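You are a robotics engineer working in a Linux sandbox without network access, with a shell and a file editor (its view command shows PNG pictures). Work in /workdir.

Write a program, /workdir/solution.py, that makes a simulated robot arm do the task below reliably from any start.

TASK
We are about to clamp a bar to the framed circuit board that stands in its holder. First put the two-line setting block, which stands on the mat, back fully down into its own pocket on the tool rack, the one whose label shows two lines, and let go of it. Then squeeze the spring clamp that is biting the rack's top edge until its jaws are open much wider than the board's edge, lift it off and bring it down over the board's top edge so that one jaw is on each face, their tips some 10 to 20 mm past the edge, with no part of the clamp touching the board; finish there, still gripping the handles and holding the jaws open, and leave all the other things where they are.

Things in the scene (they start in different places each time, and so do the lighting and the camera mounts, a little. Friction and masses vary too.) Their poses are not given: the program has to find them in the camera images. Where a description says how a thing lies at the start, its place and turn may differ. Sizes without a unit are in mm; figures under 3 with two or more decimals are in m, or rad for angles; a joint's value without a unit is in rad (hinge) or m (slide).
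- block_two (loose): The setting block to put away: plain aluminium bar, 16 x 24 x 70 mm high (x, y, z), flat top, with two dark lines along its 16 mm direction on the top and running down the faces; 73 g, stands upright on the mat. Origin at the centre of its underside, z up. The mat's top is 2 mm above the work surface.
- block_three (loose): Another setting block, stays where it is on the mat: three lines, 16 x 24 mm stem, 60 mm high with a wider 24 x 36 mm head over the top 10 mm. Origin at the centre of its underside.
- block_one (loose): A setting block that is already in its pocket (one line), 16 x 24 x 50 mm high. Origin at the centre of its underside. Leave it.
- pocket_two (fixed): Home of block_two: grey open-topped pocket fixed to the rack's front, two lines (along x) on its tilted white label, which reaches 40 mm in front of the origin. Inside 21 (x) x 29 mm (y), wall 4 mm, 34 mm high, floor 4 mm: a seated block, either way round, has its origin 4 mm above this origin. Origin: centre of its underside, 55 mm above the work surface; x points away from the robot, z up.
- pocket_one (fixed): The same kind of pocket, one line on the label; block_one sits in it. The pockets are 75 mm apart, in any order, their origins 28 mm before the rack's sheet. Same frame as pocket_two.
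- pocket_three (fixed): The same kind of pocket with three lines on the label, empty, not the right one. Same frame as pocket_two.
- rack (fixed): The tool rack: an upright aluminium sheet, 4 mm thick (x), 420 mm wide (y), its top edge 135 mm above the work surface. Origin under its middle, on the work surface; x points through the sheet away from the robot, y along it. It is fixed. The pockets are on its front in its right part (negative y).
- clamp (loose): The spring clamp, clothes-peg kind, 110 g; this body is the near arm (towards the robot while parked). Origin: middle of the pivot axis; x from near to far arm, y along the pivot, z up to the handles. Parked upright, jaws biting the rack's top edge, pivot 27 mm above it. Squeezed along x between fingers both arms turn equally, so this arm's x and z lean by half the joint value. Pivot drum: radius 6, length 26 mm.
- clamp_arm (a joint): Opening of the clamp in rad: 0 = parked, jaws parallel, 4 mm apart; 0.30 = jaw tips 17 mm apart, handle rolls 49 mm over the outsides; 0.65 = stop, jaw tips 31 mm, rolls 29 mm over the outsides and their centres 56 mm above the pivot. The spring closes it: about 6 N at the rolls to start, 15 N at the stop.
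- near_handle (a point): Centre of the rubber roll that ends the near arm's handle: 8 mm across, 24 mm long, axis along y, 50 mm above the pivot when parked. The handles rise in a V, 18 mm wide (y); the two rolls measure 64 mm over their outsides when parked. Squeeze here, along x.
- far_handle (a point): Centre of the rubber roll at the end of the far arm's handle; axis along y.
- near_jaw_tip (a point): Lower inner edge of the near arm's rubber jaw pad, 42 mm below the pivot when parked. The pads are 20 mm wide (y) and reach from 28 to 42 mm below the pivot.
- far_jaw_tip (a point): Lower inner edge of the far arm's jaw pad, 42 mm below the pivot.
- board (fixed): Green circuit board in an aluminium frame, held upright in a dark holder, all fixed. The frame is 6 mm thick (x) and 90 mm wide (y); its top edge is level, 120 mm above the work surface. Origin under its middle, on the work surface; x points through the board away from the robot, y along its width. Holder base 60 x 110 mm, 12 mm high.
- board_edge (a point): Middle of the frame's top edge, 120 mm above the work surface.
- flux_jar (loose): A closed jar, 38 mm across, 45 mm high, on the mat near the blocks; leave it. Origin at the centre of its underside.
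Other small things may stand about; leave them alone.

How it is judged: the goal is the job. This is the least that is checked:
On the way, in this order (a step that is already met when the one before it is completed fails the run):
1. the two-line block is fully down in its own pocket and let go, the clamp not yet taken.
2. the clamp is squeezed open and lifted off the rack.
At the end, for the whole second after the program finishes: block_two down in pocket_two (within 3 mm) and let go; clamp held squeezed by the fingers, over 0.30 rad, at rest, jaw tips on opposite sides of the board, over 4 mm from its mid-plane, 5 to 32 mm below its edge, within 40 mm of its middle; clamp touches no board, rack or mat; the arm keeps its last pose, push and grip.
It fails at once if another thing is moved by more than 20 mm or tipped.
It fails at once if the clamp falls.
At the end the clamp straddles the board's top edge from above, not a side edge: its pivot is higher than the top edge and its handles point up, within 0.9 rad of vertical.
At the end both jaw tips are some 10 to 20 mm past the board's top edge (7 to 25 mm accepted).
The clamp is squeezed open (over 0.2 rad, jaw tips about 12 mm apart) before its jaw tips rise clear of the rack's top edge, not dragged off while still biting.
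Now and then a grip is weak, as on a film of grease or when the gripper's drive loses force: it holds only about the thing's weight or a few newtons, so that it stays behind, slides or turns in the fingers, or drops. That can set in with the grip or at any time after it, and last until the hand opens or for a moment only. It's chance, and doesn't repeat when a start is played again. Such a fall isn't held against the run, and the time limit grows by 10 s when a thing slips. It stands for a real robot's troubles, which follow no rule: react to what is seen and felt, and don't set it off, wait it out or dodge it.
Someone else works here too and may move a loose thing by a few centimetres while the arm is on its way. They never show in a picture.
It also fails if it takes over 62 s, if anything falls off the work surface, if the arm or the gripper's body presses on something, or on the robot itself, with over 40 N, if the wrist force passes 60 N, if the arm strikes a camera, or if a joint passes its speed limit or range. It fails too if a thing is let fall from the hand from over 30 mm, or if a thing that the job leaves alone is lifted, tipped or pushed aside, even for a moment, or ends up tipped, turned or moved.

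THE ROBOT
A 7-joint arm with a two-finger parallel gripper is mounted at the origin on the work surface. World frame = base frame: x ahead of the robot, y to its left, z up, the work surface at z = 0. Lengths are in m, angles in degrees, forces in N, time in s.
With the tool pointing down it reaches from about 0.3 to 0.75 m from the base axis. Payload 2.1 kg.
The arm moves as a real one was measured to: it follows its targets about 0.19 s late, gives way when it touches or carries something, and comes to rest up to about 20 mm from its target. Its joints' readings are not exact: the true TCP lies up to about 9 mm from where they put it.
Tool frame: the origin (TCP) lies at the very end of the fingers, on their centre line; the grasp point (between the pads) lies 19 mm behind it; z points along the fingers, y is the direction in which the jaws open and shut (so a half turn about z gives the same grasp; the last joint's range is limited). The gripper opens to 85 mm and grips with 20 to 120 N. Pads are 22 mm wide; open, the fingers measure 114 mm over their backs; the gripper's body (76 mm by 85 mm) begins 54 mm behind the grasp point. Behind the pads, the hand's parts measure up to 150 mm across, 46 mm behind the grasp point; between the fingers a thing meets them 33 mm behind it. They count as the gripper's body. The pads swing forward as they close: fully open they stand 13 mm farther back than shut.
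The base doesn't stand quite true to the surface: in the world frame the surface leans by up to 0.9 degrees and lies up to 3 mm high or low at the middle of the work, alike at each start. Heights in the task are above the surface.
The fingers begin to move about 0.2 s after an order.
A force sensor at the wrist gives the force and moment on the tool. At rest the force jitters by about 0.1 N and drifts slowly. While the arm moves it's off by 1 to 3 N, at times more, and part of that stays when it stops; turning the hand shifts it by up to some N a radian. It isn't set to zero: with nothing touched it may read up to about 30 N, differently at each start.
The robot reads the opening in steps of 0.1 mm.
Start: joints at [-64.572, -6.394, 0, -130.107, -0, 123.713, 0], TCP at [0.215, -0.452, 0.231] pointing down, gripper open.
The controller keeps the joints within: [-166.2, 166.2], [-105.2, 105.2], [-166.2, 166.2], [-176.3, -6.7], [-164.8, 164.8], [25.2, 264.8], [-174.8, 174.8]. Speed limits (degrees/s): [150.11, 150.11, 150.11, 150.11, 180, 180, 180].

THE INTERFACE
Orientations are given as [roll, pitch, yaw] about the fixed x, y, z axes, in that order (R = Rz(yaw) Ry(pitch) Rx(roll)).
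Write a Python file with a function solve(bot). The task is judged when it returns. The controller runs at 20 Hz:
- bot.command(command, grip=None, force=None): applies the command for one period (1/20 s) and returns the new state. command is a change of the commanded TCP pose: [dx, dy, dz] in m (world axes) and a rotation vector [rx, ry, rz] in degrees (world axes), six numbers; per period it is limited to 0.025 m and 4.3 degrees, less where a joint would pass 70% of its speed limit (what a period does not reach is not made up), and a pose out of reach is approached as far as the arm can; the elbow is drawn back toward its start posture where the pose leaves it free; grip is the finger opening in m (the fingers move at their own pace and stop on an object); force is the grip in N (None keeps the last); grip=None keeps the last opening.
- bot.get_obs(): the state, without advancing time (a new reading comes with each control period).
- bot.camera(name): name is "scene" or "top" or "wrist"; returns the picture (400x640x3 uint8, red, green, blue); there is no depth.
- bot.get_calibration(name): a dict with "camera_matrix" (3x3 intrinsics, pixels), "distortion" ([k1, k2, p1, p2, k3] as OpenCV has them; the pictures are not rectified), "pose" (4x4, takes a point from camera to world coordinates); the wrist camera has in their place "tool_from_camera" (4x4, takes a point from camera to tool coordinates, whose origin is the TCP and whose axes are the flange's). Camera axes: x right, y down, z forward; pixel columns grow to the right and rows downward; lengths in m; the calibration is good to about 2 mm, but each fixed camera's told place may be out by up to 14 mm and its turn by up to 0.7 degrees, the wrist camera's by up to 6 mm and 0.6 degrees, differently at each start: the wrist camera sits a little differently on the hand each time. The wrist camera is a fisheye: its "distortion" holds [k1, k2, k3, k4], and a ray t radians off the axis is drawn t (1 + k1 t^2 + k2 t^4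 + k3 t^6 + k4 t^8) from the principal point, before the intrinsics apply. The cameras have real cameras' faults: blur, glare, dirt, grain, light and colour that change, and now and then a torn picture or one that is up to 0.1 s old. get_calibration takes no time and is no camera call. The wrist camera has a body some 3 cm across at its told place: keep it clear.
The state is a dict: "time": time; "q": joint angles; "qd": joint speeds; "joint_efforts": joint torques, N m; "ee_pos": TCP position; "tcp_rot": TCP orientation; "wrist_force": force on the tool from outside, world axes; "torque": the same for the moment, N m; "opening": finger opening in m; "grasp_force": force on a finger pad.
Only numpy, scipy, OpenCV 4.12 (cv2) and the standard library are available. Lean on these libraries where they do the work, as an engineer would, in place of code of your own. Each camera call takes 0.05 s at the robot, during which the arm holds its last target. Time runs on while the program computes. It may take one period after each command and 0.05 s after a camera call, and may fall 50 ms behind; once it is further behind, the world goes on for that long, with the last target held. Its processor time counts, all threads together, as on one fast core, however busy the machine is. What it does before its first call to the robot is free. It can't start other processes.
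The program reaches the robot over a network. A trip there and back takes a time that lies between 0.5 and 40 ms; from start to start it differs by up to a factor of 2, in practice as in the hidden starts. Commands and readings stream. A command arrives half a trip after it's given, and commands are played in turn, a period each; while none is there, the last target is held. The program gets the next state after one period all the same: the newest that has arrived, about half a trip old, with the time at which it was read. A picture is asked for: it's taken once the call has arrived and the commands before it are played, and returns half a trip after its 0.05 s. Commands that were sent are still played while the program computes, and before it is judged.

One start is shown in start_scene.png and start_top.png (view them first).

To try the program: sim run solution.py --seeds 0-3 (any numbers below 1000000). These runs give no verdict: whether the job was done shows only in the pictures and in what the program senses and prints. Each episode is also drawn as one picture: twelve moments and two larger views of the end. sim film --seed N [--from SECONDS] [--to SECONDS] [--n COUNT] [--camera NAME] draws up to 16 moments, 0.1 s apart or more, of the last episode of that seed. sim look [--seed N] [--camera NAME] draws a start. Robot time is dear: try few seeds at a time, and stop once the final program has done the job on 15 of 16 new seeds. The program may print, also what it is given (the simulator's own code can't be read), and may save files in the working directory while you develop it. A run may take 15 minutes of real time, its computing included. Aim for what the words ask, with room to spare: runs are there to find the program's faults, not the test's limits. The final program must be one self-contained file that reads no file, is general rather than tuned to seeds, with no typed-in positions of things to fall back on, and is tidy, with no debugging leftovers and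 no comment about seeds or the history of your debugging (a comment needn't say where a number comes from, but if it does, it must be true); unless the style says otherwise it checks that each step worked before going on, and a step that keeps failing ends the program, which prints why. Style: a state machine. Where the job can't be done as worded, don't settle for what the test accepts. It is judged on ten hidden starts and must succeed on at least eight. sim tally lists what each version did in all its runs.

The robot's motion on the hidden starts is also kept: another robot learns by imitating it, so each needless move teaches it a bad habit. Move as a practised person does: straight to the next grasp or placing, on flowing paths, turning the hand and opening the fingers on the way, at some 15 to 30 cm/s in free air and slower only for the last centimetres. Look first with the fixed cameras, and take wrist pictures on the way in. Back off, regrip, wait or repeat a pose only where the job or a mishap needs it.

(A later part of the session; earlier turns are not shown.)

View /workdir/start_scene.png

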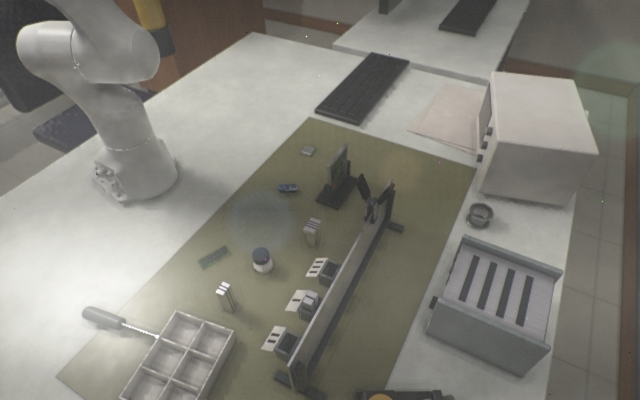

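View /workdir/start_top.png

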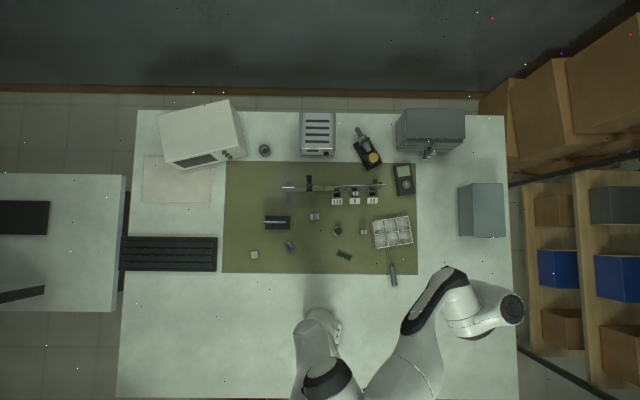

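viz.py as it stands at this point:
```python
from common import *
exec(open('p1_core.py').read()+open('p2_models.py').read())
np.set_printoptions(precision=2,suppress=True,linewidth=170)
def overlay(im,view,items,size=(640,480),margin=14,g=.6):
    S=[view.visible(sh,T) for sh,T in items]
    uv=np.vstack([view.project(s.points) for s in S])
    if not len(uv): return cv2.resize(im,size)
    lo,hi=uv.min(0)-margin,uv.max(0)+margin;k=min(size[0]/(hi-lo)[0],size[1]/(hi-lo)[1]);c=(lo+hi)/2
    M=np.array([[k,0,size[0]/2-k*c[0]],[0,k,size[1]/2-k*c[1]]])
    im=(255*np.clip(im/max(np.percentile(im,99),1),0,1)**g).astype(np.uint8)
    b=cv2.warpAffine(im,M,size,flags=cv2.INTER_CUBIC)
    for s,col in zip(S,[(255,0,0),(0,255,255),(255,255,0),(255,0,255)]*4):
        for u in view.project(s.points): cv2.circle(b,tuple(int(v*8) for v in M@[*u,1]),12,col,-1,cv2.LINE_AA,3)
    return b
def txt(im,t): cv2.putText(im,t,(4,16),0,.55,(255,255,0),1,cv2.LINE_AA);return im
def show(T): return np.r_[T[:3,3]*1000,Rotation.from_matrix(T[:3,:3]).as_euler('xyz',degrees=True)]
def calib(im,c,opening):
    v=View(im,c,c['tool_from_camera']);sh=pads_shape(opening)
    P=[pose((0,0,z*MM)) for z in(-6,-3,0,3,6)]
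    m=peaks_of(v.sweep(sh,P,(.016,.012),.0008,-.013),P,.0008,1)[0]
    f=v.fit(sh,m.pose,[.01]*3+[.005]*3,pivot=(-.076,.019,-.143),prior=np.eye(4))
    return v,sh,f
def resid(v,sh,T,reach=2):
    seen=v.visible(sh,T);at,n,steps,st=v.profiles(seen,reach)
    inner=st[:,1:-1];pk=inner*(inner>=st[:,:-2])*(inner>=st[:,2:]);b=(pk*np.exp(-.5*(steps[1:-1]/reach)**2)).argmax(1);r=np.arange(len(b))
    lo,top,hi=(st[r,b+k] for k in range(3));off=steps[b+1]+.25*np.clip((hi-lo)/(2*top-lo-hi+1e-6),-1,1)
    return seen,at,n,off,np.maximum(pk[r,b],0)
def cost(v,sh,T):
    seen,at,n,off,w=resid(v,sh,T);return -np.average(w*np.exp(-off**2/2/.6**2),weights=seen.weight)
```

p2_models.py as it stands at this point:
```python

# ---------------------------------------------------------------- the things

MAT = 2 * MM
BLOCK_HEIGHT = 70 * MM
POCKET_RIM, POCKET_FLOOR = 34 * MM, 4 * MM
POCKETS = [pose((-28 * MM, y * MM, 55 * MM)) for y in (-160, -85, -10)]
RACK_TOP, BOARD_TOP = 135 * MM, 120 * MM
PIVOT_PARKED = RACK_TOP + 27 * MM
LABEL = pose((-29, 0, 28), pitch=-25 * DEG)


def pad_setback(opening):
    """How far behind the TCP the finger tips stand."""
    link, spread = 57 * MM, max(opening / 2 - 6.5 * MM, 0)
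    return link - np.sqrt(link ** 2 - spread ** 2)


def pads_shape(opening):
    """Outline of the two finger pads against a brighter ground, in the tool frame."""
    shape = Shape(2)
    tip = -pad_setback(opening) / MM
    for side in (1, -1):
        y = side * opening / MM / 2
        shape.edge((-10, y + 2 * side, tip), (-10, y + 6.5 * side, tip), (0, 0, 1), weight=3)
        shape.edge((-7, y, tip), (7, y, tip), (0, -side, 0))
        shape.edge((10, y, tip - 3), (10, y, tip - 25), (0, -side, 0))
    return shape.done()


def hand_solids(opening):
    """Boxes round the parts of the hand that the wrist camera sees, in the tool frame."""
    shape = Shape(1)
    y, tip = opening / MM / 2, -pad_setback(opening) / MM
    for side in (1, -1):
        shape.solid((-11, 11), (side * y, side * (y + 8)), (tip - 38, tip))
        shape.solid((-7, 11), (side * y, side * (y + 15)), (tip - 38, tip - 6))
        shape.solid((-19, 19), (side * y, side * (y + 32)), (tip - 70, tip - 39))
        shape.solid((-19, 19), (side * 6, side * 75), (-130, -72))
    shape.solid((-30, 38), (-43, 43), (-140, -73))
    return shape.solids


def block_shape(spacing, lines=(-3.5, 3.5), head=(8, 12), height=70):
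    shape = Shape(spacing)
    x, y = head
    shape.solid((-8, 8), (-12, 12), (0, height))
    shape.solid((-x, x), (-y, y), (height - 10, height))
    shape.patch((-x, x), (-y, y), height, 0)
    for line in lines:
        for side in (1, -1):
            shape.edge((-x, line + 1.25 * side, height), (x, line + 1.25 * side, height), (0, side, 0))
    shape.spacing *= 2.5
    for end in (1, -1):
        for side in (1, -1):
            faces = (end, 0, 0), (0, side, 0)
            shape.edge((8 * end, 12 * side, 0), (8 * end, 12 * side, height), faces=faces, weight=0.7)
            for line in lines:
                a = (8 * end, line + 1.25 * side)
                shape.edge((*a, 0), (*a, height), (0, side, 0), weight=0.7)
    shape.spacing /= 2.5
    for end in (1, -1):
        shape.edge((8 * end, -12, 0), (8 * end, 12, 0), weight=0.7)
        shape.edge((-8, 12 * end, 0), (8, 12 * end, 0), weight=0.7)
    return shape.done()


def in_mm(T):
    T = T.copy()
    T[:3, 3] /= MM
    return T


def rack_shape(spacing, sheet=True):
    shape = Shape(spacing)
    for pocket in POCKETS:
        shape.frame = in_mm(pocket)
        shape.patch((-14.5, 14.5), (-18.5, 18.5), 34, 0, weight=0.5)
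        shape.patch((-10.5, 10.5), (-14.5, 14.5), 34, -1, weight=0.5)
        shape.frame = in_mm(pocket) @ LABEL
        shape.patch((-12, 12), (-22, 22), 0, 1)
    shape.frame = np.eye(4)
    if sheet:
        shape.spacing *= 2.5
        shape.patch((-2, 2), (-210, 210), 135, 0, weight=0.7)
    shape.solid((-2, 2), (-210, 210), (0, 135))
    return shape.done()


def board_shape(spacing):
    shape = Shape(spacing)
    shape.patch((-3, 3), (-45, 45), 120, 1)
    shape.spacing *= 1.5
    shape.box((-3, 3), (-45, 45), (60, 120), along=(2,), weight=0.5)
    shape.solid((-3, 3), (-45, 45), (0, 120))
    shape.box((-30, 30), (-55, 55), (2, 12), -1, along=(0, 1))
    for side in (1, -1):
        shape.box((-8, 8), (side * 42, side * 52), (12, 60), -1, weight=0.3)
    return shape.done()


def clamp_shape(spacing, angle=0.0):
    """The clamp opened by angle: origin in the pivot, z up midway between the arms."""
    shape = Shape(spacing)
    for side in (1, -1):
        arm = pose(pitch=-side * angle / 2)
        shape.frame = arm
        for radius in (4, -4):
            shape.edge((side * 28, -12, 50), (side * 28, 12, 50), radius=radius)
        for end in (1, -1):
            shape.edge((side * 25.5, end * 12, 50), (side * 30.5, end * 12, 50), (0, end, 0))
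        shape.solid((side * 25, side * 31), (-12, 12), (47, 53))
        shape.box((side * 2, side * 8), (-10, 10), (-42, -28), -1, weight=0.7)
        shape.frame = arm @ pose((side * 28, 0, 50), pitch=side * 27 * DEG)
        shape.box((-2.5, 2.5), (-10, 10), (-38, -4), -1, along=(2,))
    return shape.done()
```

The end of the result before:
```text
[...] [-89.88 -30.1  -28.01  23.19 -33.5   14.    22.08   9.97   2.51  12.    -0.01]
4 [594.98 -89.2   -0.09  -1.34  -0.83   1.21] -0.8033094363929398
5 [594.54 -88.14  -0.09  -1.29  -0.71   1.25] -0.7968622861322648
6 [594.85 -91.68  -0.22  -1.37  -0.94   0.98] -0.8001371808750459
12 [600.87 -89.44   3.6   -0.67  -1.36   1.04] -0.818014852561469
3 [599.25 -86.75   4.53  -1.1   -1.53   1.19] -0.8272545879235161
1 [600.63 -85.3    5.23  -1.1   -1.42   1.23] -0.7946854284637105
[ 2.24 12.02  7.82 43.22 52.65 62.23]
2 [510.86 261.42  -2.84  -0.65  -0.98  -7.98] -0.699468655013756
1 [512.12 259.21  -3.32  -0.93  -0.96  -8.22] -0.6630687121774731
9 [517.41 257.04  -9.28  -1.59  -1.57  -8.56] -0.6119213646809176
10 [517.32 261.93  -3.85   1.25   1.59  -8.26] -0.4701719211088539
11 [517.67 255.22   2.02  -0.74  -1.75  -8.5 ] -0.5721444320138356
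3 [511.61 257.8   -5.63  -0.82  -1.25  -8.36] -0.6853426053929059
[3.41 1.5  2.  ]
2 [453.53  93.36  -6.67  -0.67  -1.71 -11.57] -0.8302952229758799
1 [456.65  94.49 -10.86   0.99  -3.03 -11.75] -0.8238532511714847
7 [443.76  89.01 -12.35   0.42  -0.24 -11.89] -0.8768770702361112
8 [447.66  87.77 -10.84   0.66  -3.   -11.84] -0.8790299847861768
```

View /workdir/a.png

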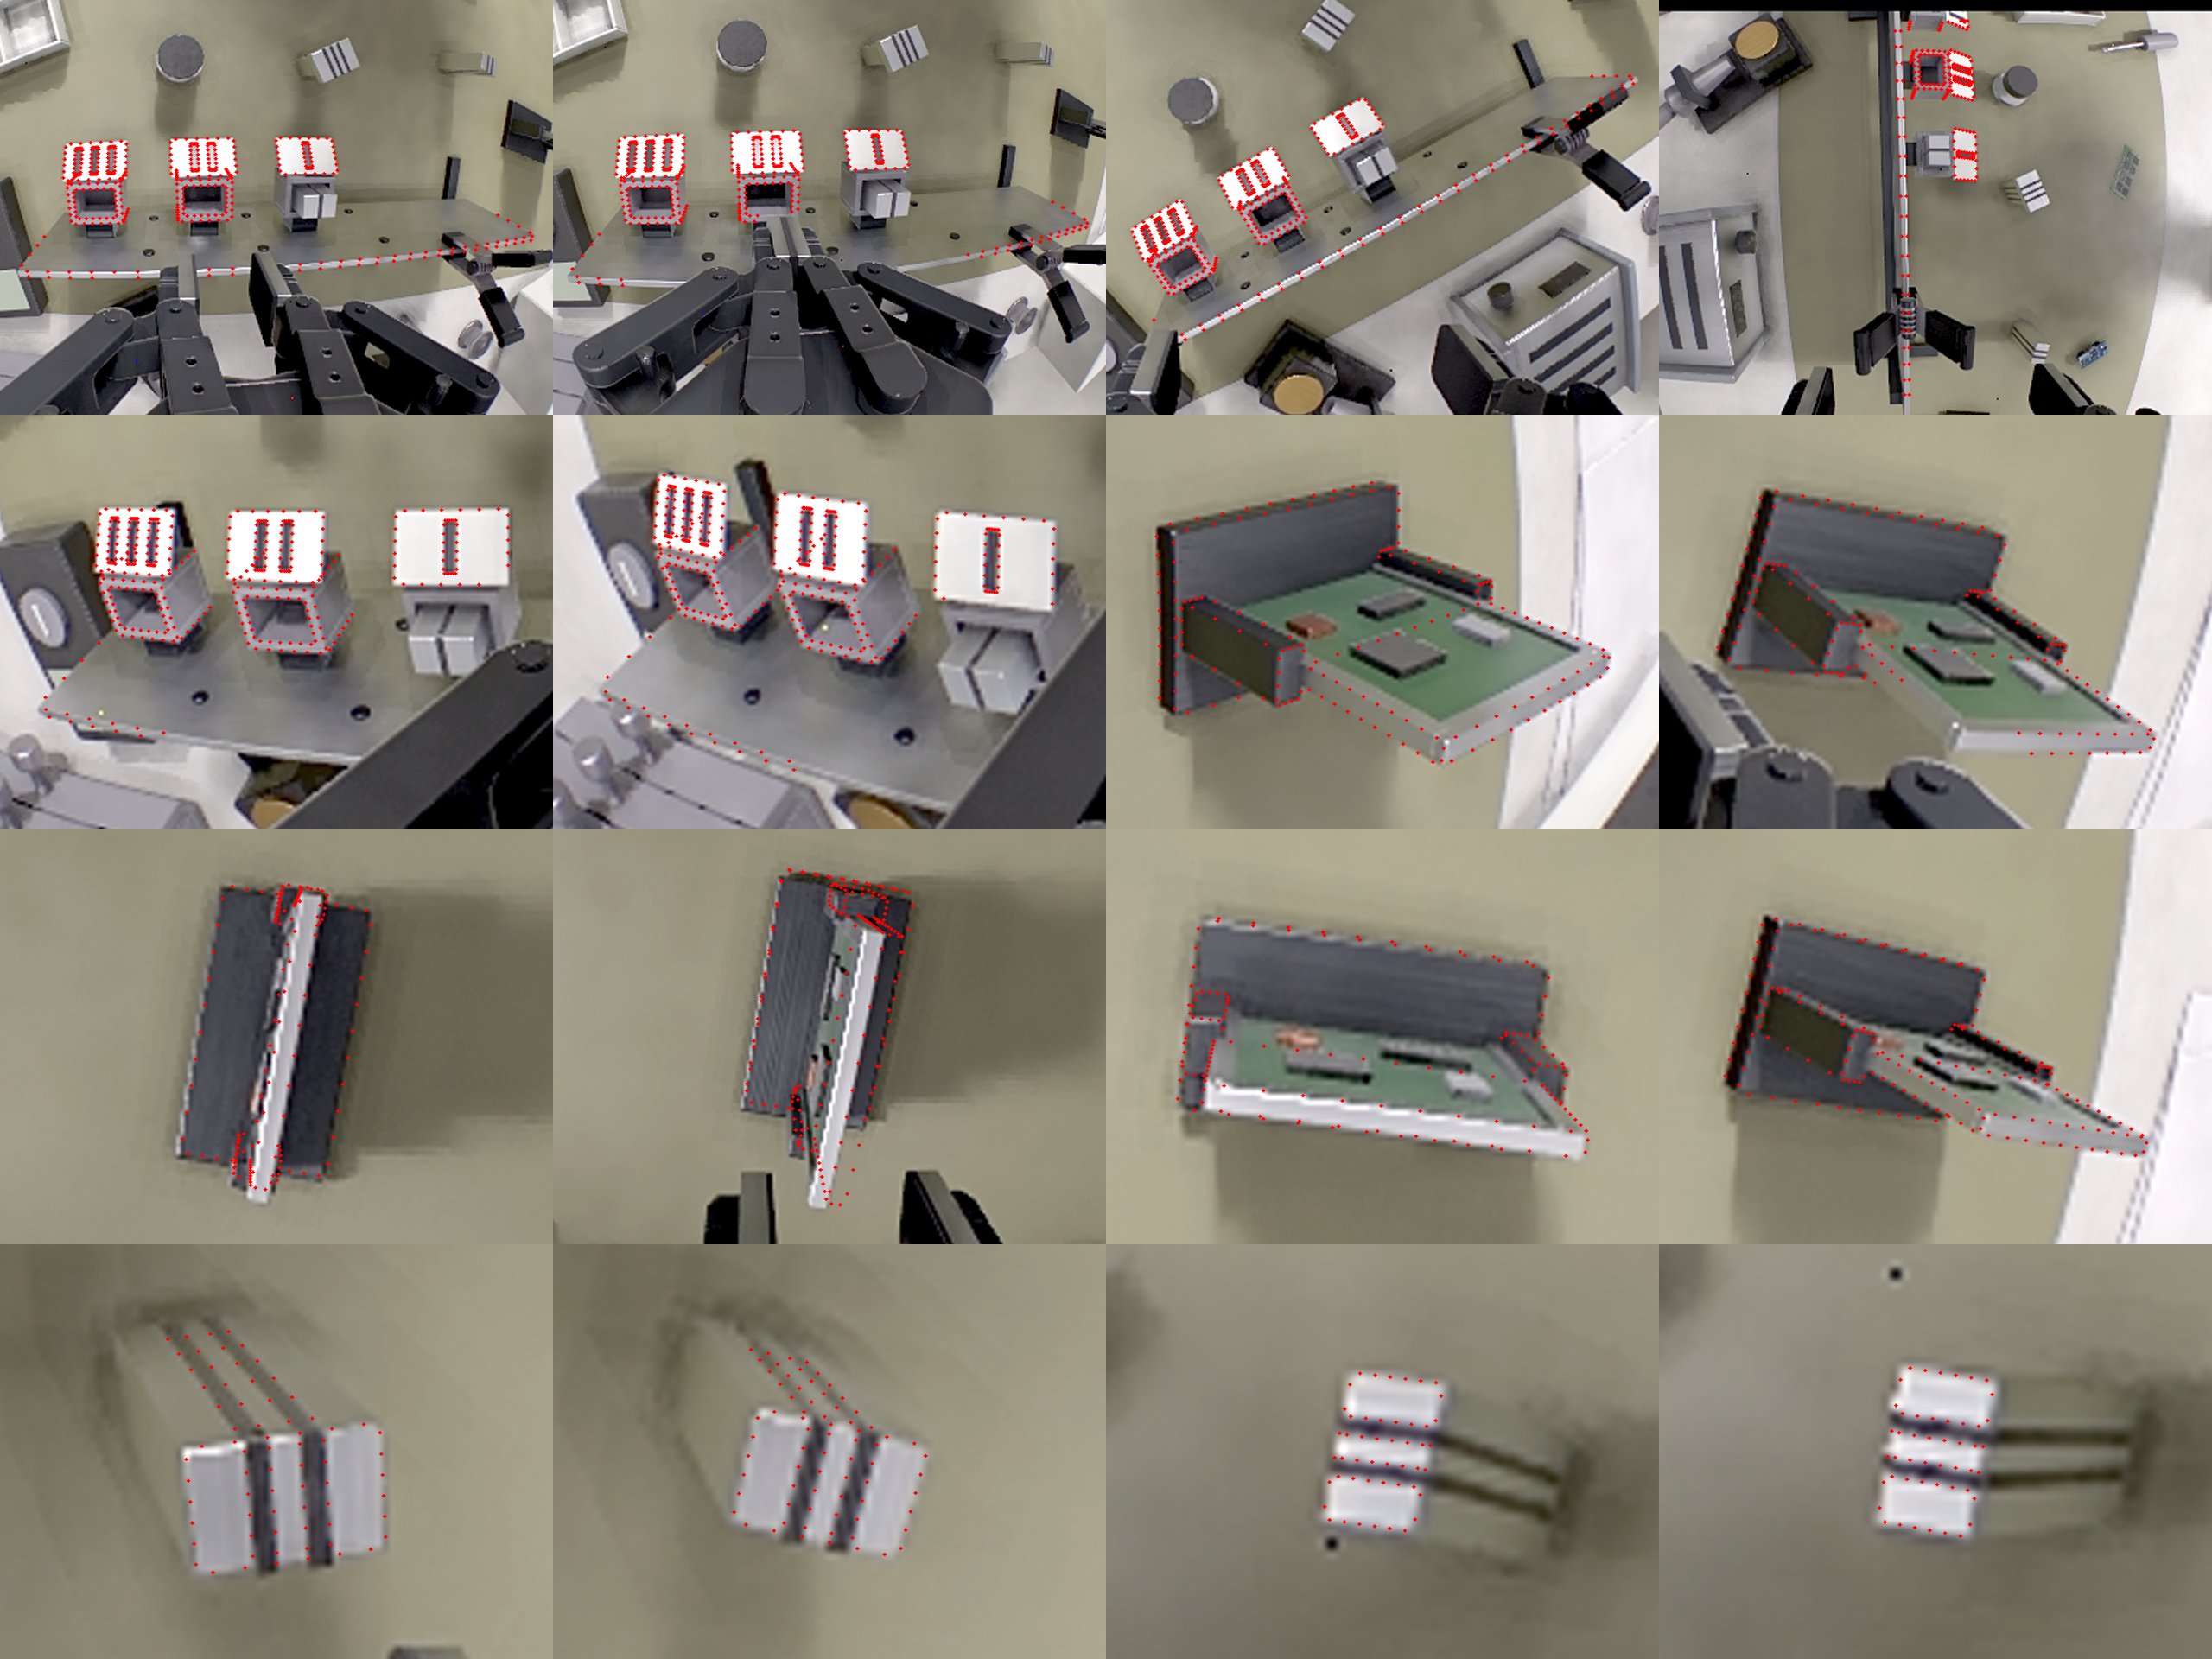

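```bash
cd /workdir; python3 - <<'E'
s=open('p2_models.py').read()
s=s.replace("pose((-28 * MM, y * MM, 55 * MM)) for y in (-160, -85, -10)","pose((-30 * MM, y * MM, 55 * MM)) for y in (-165, -90, -15)")
s=s.replace("pose((-29, 0, 28), pitch=-25 * DEG)","pose((-28, 0, 23.2), pitch=-34 * DEG)").replace("shape.patch((-12, 12), (-22, 22), 0, 1)","shape.patch((-14, 14), (-22, 22), 0, 1)")
s=s.replace("1.25","1.4")
s=s.replace("shape.patch((-x, x), (-y, y), height, 0)","shape.patch((-x, x), (-y, y), height, 1)")
s=s.replace('''        shape.patch((-2, 2), (-210, 210), 135, 0, weight=0.7)
''','''        for x in (-2, 2):
            shape.edge((x, -210, 135), (x, 210, 135), weight=0.7)
''')
s=s.replace('''def board_shape''','''def label_shape(lines):
    """The dark lines on a pocket's label, in the pocket's frame."""
    shape = Shape(4)
    shape.frame = LABEL
    for y in lines:
        shape.patch((-10, 10), (y - 2.5, y + 2.5), 0, -1)
    return shape.done()


def board_shape''')
a=s.index('    shape.patch((-3, 3), (-45, 45), 120, 1)');b=s.index('    return shape.done()',a)
s=s[:a]+'''    for side in (1, -1):
        shape.edge((3 * side, -45, 120), (3 * side, 45, 120), (-side, 0, 0))
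        shape.edge((-2.5, 45 * side, 120), (2.5, 45 * side, 120), (0, -side, 0), weight=12 / spacing)
    shape.spacing *= 1.5
    shape.box((-3, 3), (-45, 45), (62, 120), along=(2,), weight=0.5)
    shape.solid((-3, 3), (-45, 45), (0, 120))
    shape.box((-30, 30), (-55, 55), (2, 12), -1, along=(0, 1))
    for side in (1, -1):
        shape.box((-8, 8), (side * 43, side * 53), (12, 62), -1, weight=0.3)
'''+s[b:]
s=s.replace("shape.box((-2.5, 2.5), (-10, 10), (-38, -4), -1, along=(2,))","shape.box((-3, 3), (-10, 10), (-38, -4), -1, along=(2,))")
open('p2_models.py','w').write(s)
E
cat > p3_find.py <<'E'

# ---------------------------------------------------------------- finding things

RACK_ROUGH, RACK, POCKET_ROW = rack_shape(11), rack_shape(6), rack_shape(4, sheet=False)
BLOCK_ROUGH, BLOCK = block_shape(6), block_shape(3)
OTHER_BLOCK = block_shape(6, lines=(-7, 0, 7), head=(12, 18), height=60)
BOARD_ROUGH, BOARD = board_shape(10), board_shape(4)
CLAMP_ROUGH, CLAMP = clamp_shape(7), clamp_shape(3)
TWO_LINES, MIDDLE_LINE = label_shape((-6, 6)), label_shape((0,))


def turned(T, degrees):
    return [T @ pose(yaw=a * DEG) for a in degrees]


def joint_sweep(views, shape, poses, half, step, level):
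    return sum(view.sweep(shape, poses, half, step, level) for view in views) / len(views)


def find_rack(views):
    """Find the rack within the arm's reach, and bring the fixed cameras to agree on its pose."""
    poses, step = turned(pose((0.55, 0, 0)), range(-21, 22, 3)), 5 * MM
    scores = [view.sweep(RACK_ROUGH, poses, (0.2, 0.25), step, 0.085) for view in views]
    lenient = sum(np.array([cv2.dilate(layer, np.ones((13, 13))) for layer in s]) for s in scores)
    found = []
    for view, own in zip(views, scores):
        starts = peaks_of(own + 0.5 * lenient, poses, step, 3)
        fits = [view.fit(RACK, start.pose, (0.01, 0.01, 0.005, 0.005, 0.005, 0.05), (3, 2, 1.5)) for start in starts]
        found.append(max(fits, key=lambda match: match.score))
    pockets = [apply(match.pose, POCKETS[1][:3, 3]) for match in found]
    yaw = np.mean([yaw_of(match.pose) for match in found])
    rack = pose(np.mean(pockets, 0), yaw) @ inverse(POCKETS[1])
    rack[2, 3] = 0
    for view, match in zip(views, found):
        view.pose = rack @ inverse(match.pose) @ view.pose
        view.eye = view.pose[:3, 3]
    return Match(rack, min(match.score for match in found) if np.ptp(pockets, axis=0).max() < 0.06 else 0.0)


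def two_line_evidence(view, rack):
    """For each pocket, how much more its label looks like two lines than like one or three."""
    return np.array([view.score(TWO_LINES, rack @ p) - view.score(MIDDLE_LINE, rack @ p) for p in POCKETS])


def find_block(views, centre, half, step):
    """The two-line block standing near centre; places that suit the three-line block better are passed over."""
    poses = turned(centre, range(-90, 90, 15))
    scores = joint_sweep(views, BLOCK_ROUGH, poses, half, step, centre[2, 3] + BLOCK_HEIGHT)
    others = joint_sweep(views, OTHER_BLOCK, poses, half, step, centre[2, 3] + BLOCK_HEIGHT)
    other = peaks_of(others, poses, step, 1)[0]
    found = peaks_of(scores, poses, step, 4, 25 * MM)
    return [m for m in found if distance(m.pose, other.pose) > 25 * MM or m.score > other.score],other


def find_board(views, rack):
    poses, step = turned(pose((0.5, 0, 0)), range(-32, 33, 4)), 5 * MM
    scores = joint_sweep(views, BOARD_ROUGH, poses, (0.22, 0.42), step, 0.06)
    found = peaks_of(scores, poses, step, 6, 40 * MM)
    return [m for m in found if (np.abs(apply(inverse(rack), m.pose[:3, 3])[:2]) > (0.04, 0.23)).any()]


def find_clamp(views, rack, low=-0.2, high=0.2, step=3 * MM):
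    """The clamp parked somewhere on the rack's edge."""
    poses = [rack @ pose((0, y, PIVOT_PARKED)) for y in np.arange(low, high, step)]
    scores = [np.mean([view.score(CLAMP_ROUGH, T) for view in views]) for T in poses]
    return Match(poses[np.argmax(scores)], max(scores))

E
sed -i "s/+open('p2_models.py').read())/+open('p2_models.py').read()+open('p3_find.py').read())/" viz.py
cat > t4.py <<'E'
from viz import *
import time,sys
L=[]
for s in range(int(sys.argv[1]),int(sys.argv[2])):
    o,c,i=load(s);t=[time.time()]
    I=[np.sort(i[n],0)[1] for n in('scene','top')]
    V=[View(im,c[n],c[n]['pose']) for im,n in zip(I,('scene','top'))]
    r=find_rack(V);t.append(time.time())
    for v in V: v.blockers=placed(RACK.solids,r.pose)
    b,oth=find_block(V,pose((r.pose[0,3]-.17,r.pose[1,3],MAT)),(.09,.3),.003);t.append(time.time())
    bd=find_board(V,r.pose);t.append(time.time())
    cl=find_clamp(V,r.pose);t.append(time.time())
    ev=[two_line_evidence(v,r.pose) for v in V]
    R=inverse(r.pose)
    print(s,'rack',show(r.pose)[[0,1,5]],round(r.score,2),'blk',show(R@b[0].pose)[[0,1,5]],np.array([m.score for m in b[:2]]+[oth.score]),'brd',show(bd[0].pose)[[0,1,5]],np.array([m.score for m in bd[:2]]),'cl',show(R@cl.pose)[1].round(),round(cl.score,2),*ev,np.diff(t))
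    for v in V: v.blockers=[]
    L.append(overlay(I[0],V[0],[(RACK_ROUGH,r.pose),(BLOCK_ROUGH,b[0].pose),(BOARD_ROUGH,bd[0].pose),(CLAMP_ROUGH,cl.pose)],(480,480),25))
save('a.png',tile(L,4))
E
python3 t4.py 0 16
```

View /workdir/a.png

```text
0 rack [639.85 -78.99  -6.9 ] 0.72 blk [ -59.6  -173.42    6.9 ] [0.23 0.2  0.31] brd [420. 265.   4.] [0.47 0.23] cl 130.0 0.59 [ 1.34 -1.14 -0.8 ] [ 0.88 -0.76 -0.83] [0.19 0.16 0.19 0.1 ]
1 rack [603.78  -4.98   6.93] 0.74 blk [-123.9    66.42    8.07] [0.27 0.2  0.28] brd [490. 280.  12.] [0.28 0.19] cl 142.0 0.67 [-1.25 -1.35  1.2 ] [-0.8  -0.51  0.27] [0.19 0.16 0.19 0.11]
2 rack [561.95 -49.2    1.83] 0.71 blk [-100.6   108.26   -1.83] [0.25 0.22 0.26] brd [400. 185.   8.] [0.4  0.19] cl 109.0 0.61 [ 1.44 -1.35 -0.96] [ 0.1  -0.47 -0.67] [0.19 0.16 0.19 0.11]
3 rack [595.04 -81.5    0.99] 0.76 blk [-134.28  158.35  -15.99] [0.19 0.19 0.3 ] brd [505. 260.  -8.] [0.39 0.21] cl 97.0 0.66 [-1.48  1.45 -1.13] [-0.53  0.89 -0.73] [0.19 0.16 0.19 0.1 ]
4 rack [617.95 -39.48   6.31] 0.75 blk [-168.06  190.64  -36.31] [0.22 0.17 0.28] brd [470. 285.   0.] [0.37 0.21] cl 97.0 0.65 [ 1.44 -1.21 -1.31] [ 0.84 -0.91 -0.22] [0.18 0.16 0.19 0.1 ]
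5 rack [544.2  -46.35  -0.62] 0.7 blk [-108.06   97.84  -29.38] [0.27 0.17 0.28] brd [420. 265.   8.] [0.38 0.2 ] cl 124.0 0.54 [-1.13  1.23 -1.09] [-0.77  0.62 -0.73] [0.19 0.16 0.18 0.1 ]
6 rack [575.66 -54.75  -1.45] 0.69 blk [-110.57   21.21    1.45] [0.26 0.2  0.26] brd [515. 260.  -8.] [0.35 0.18] cl 106.0 0.62 [-1.41 -1.22  1.02] [-0.63 -0.75  0.75] [0.19 0.16 0.19 0.1 ]
7 rack [587.89 -53.01   2.54] 0.78 blk [-125.14   -0.45   27.46] [0.27 0.18 0.3 ] brd [535. 245.  -4.] [0.36 0.2 ] cl 139.0 0.66 [-1.34  1.44 -1.34] [-0.82  0.9  -0.58] [0.18 0.16 0.19 0.1 ]
8 rack [ 580.06 -108.57   -3.86] 0.75 blk [-131.27  -44.94    3.86] [0.3  0.23 0.18] brd [460. 200.   4.] [0.36 0.22] cl 142.0 0.49 [-1.34  1.39 -1.23] [-0.77  0.8  -0.58] [0.18 0.16 0.19 0.1 ]
9 rack [596.65 -73.44  -0.55] 0.72 blk [-142.16  -88.37  -14.45] [0.34 0.18 0.21] brd [475. 225.   4.] [0.47 0.23] cl 139.0 0.65 [-1.35  1.43 -1.29] [-0.54  0.2  -0.25] [0.19 0.16 0.19 0.1 ]
10 rack [634.08 -86.22  -4.79] 0.77 blk [-162.41  -61.76   19.79] [0.31 0.18 0.29] brd [435. 260.   4.] [0.44 0.21] cl 142.0 0.65 [-1.48 -1.32  1.36] [-0.66 -0.78  0.85] [0.19 0.16 0.19 0.1 ]
11 rack [546.23 -96.21  -6.09] 0.72 blk [-122.11  107.66   36.09] [0.23 0.23 0.32] brd [490. 205. -12.] [0.36 0.21] cl 118.0 0.52 [ 1.52 -1.34 -1.17] [ 0.77 -0.85 -0.73] [0.18 0.16 0.19 0.1 ]
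12 rack [589.66  43.39  -4.69] 0.74 blk [-116.68  -69.78   34.69] [0.3  0.17 0.27] brd [470. 265.   0.] [0.42 0.2 ] cl 139.0 0.65 [-1.12 -1.27  0.52] [-0.84 -0.76  0.46] [0.19 0.16 0.19 0.11]
13 rack [621.22 -16.85  -3.35] 0.72 blk [-180.44   70.57    3.35] [0.29 0.18 0.29] brd [415. 240. -12.] [0.36 0.18] cl 121.0 0.63 [-1.18  1.34 -1.32] [-0.73  0.76 -0.82] [0.19 0.16 0.19 0.1 ]
14 rack [574.74   9.94   5.53] 0.72 blk [-126.44 -102.3    39.47] [0.27 0.19 0.28] brd [480. 300. -12.] [0.33 0.17] cl 115.0 0.55 [-1.26 -1.04  1.  ] [-0.61 -0.82  0.73] [0.18 0.16 0.19 0.11]
15 rack [565.16   4.11  -6.14] 0.7 blk [-143.91 -223.67  -23.86] [0.37 0.18 0.31] brd [460. 315.   8.] [0.44 0.24] cl 142.0 0.62 [ 1.31 -0.95 -0.97] [ 0.8  -0.75 -0.8 ] [0.19 0.16 0.19 0.1 ]
```

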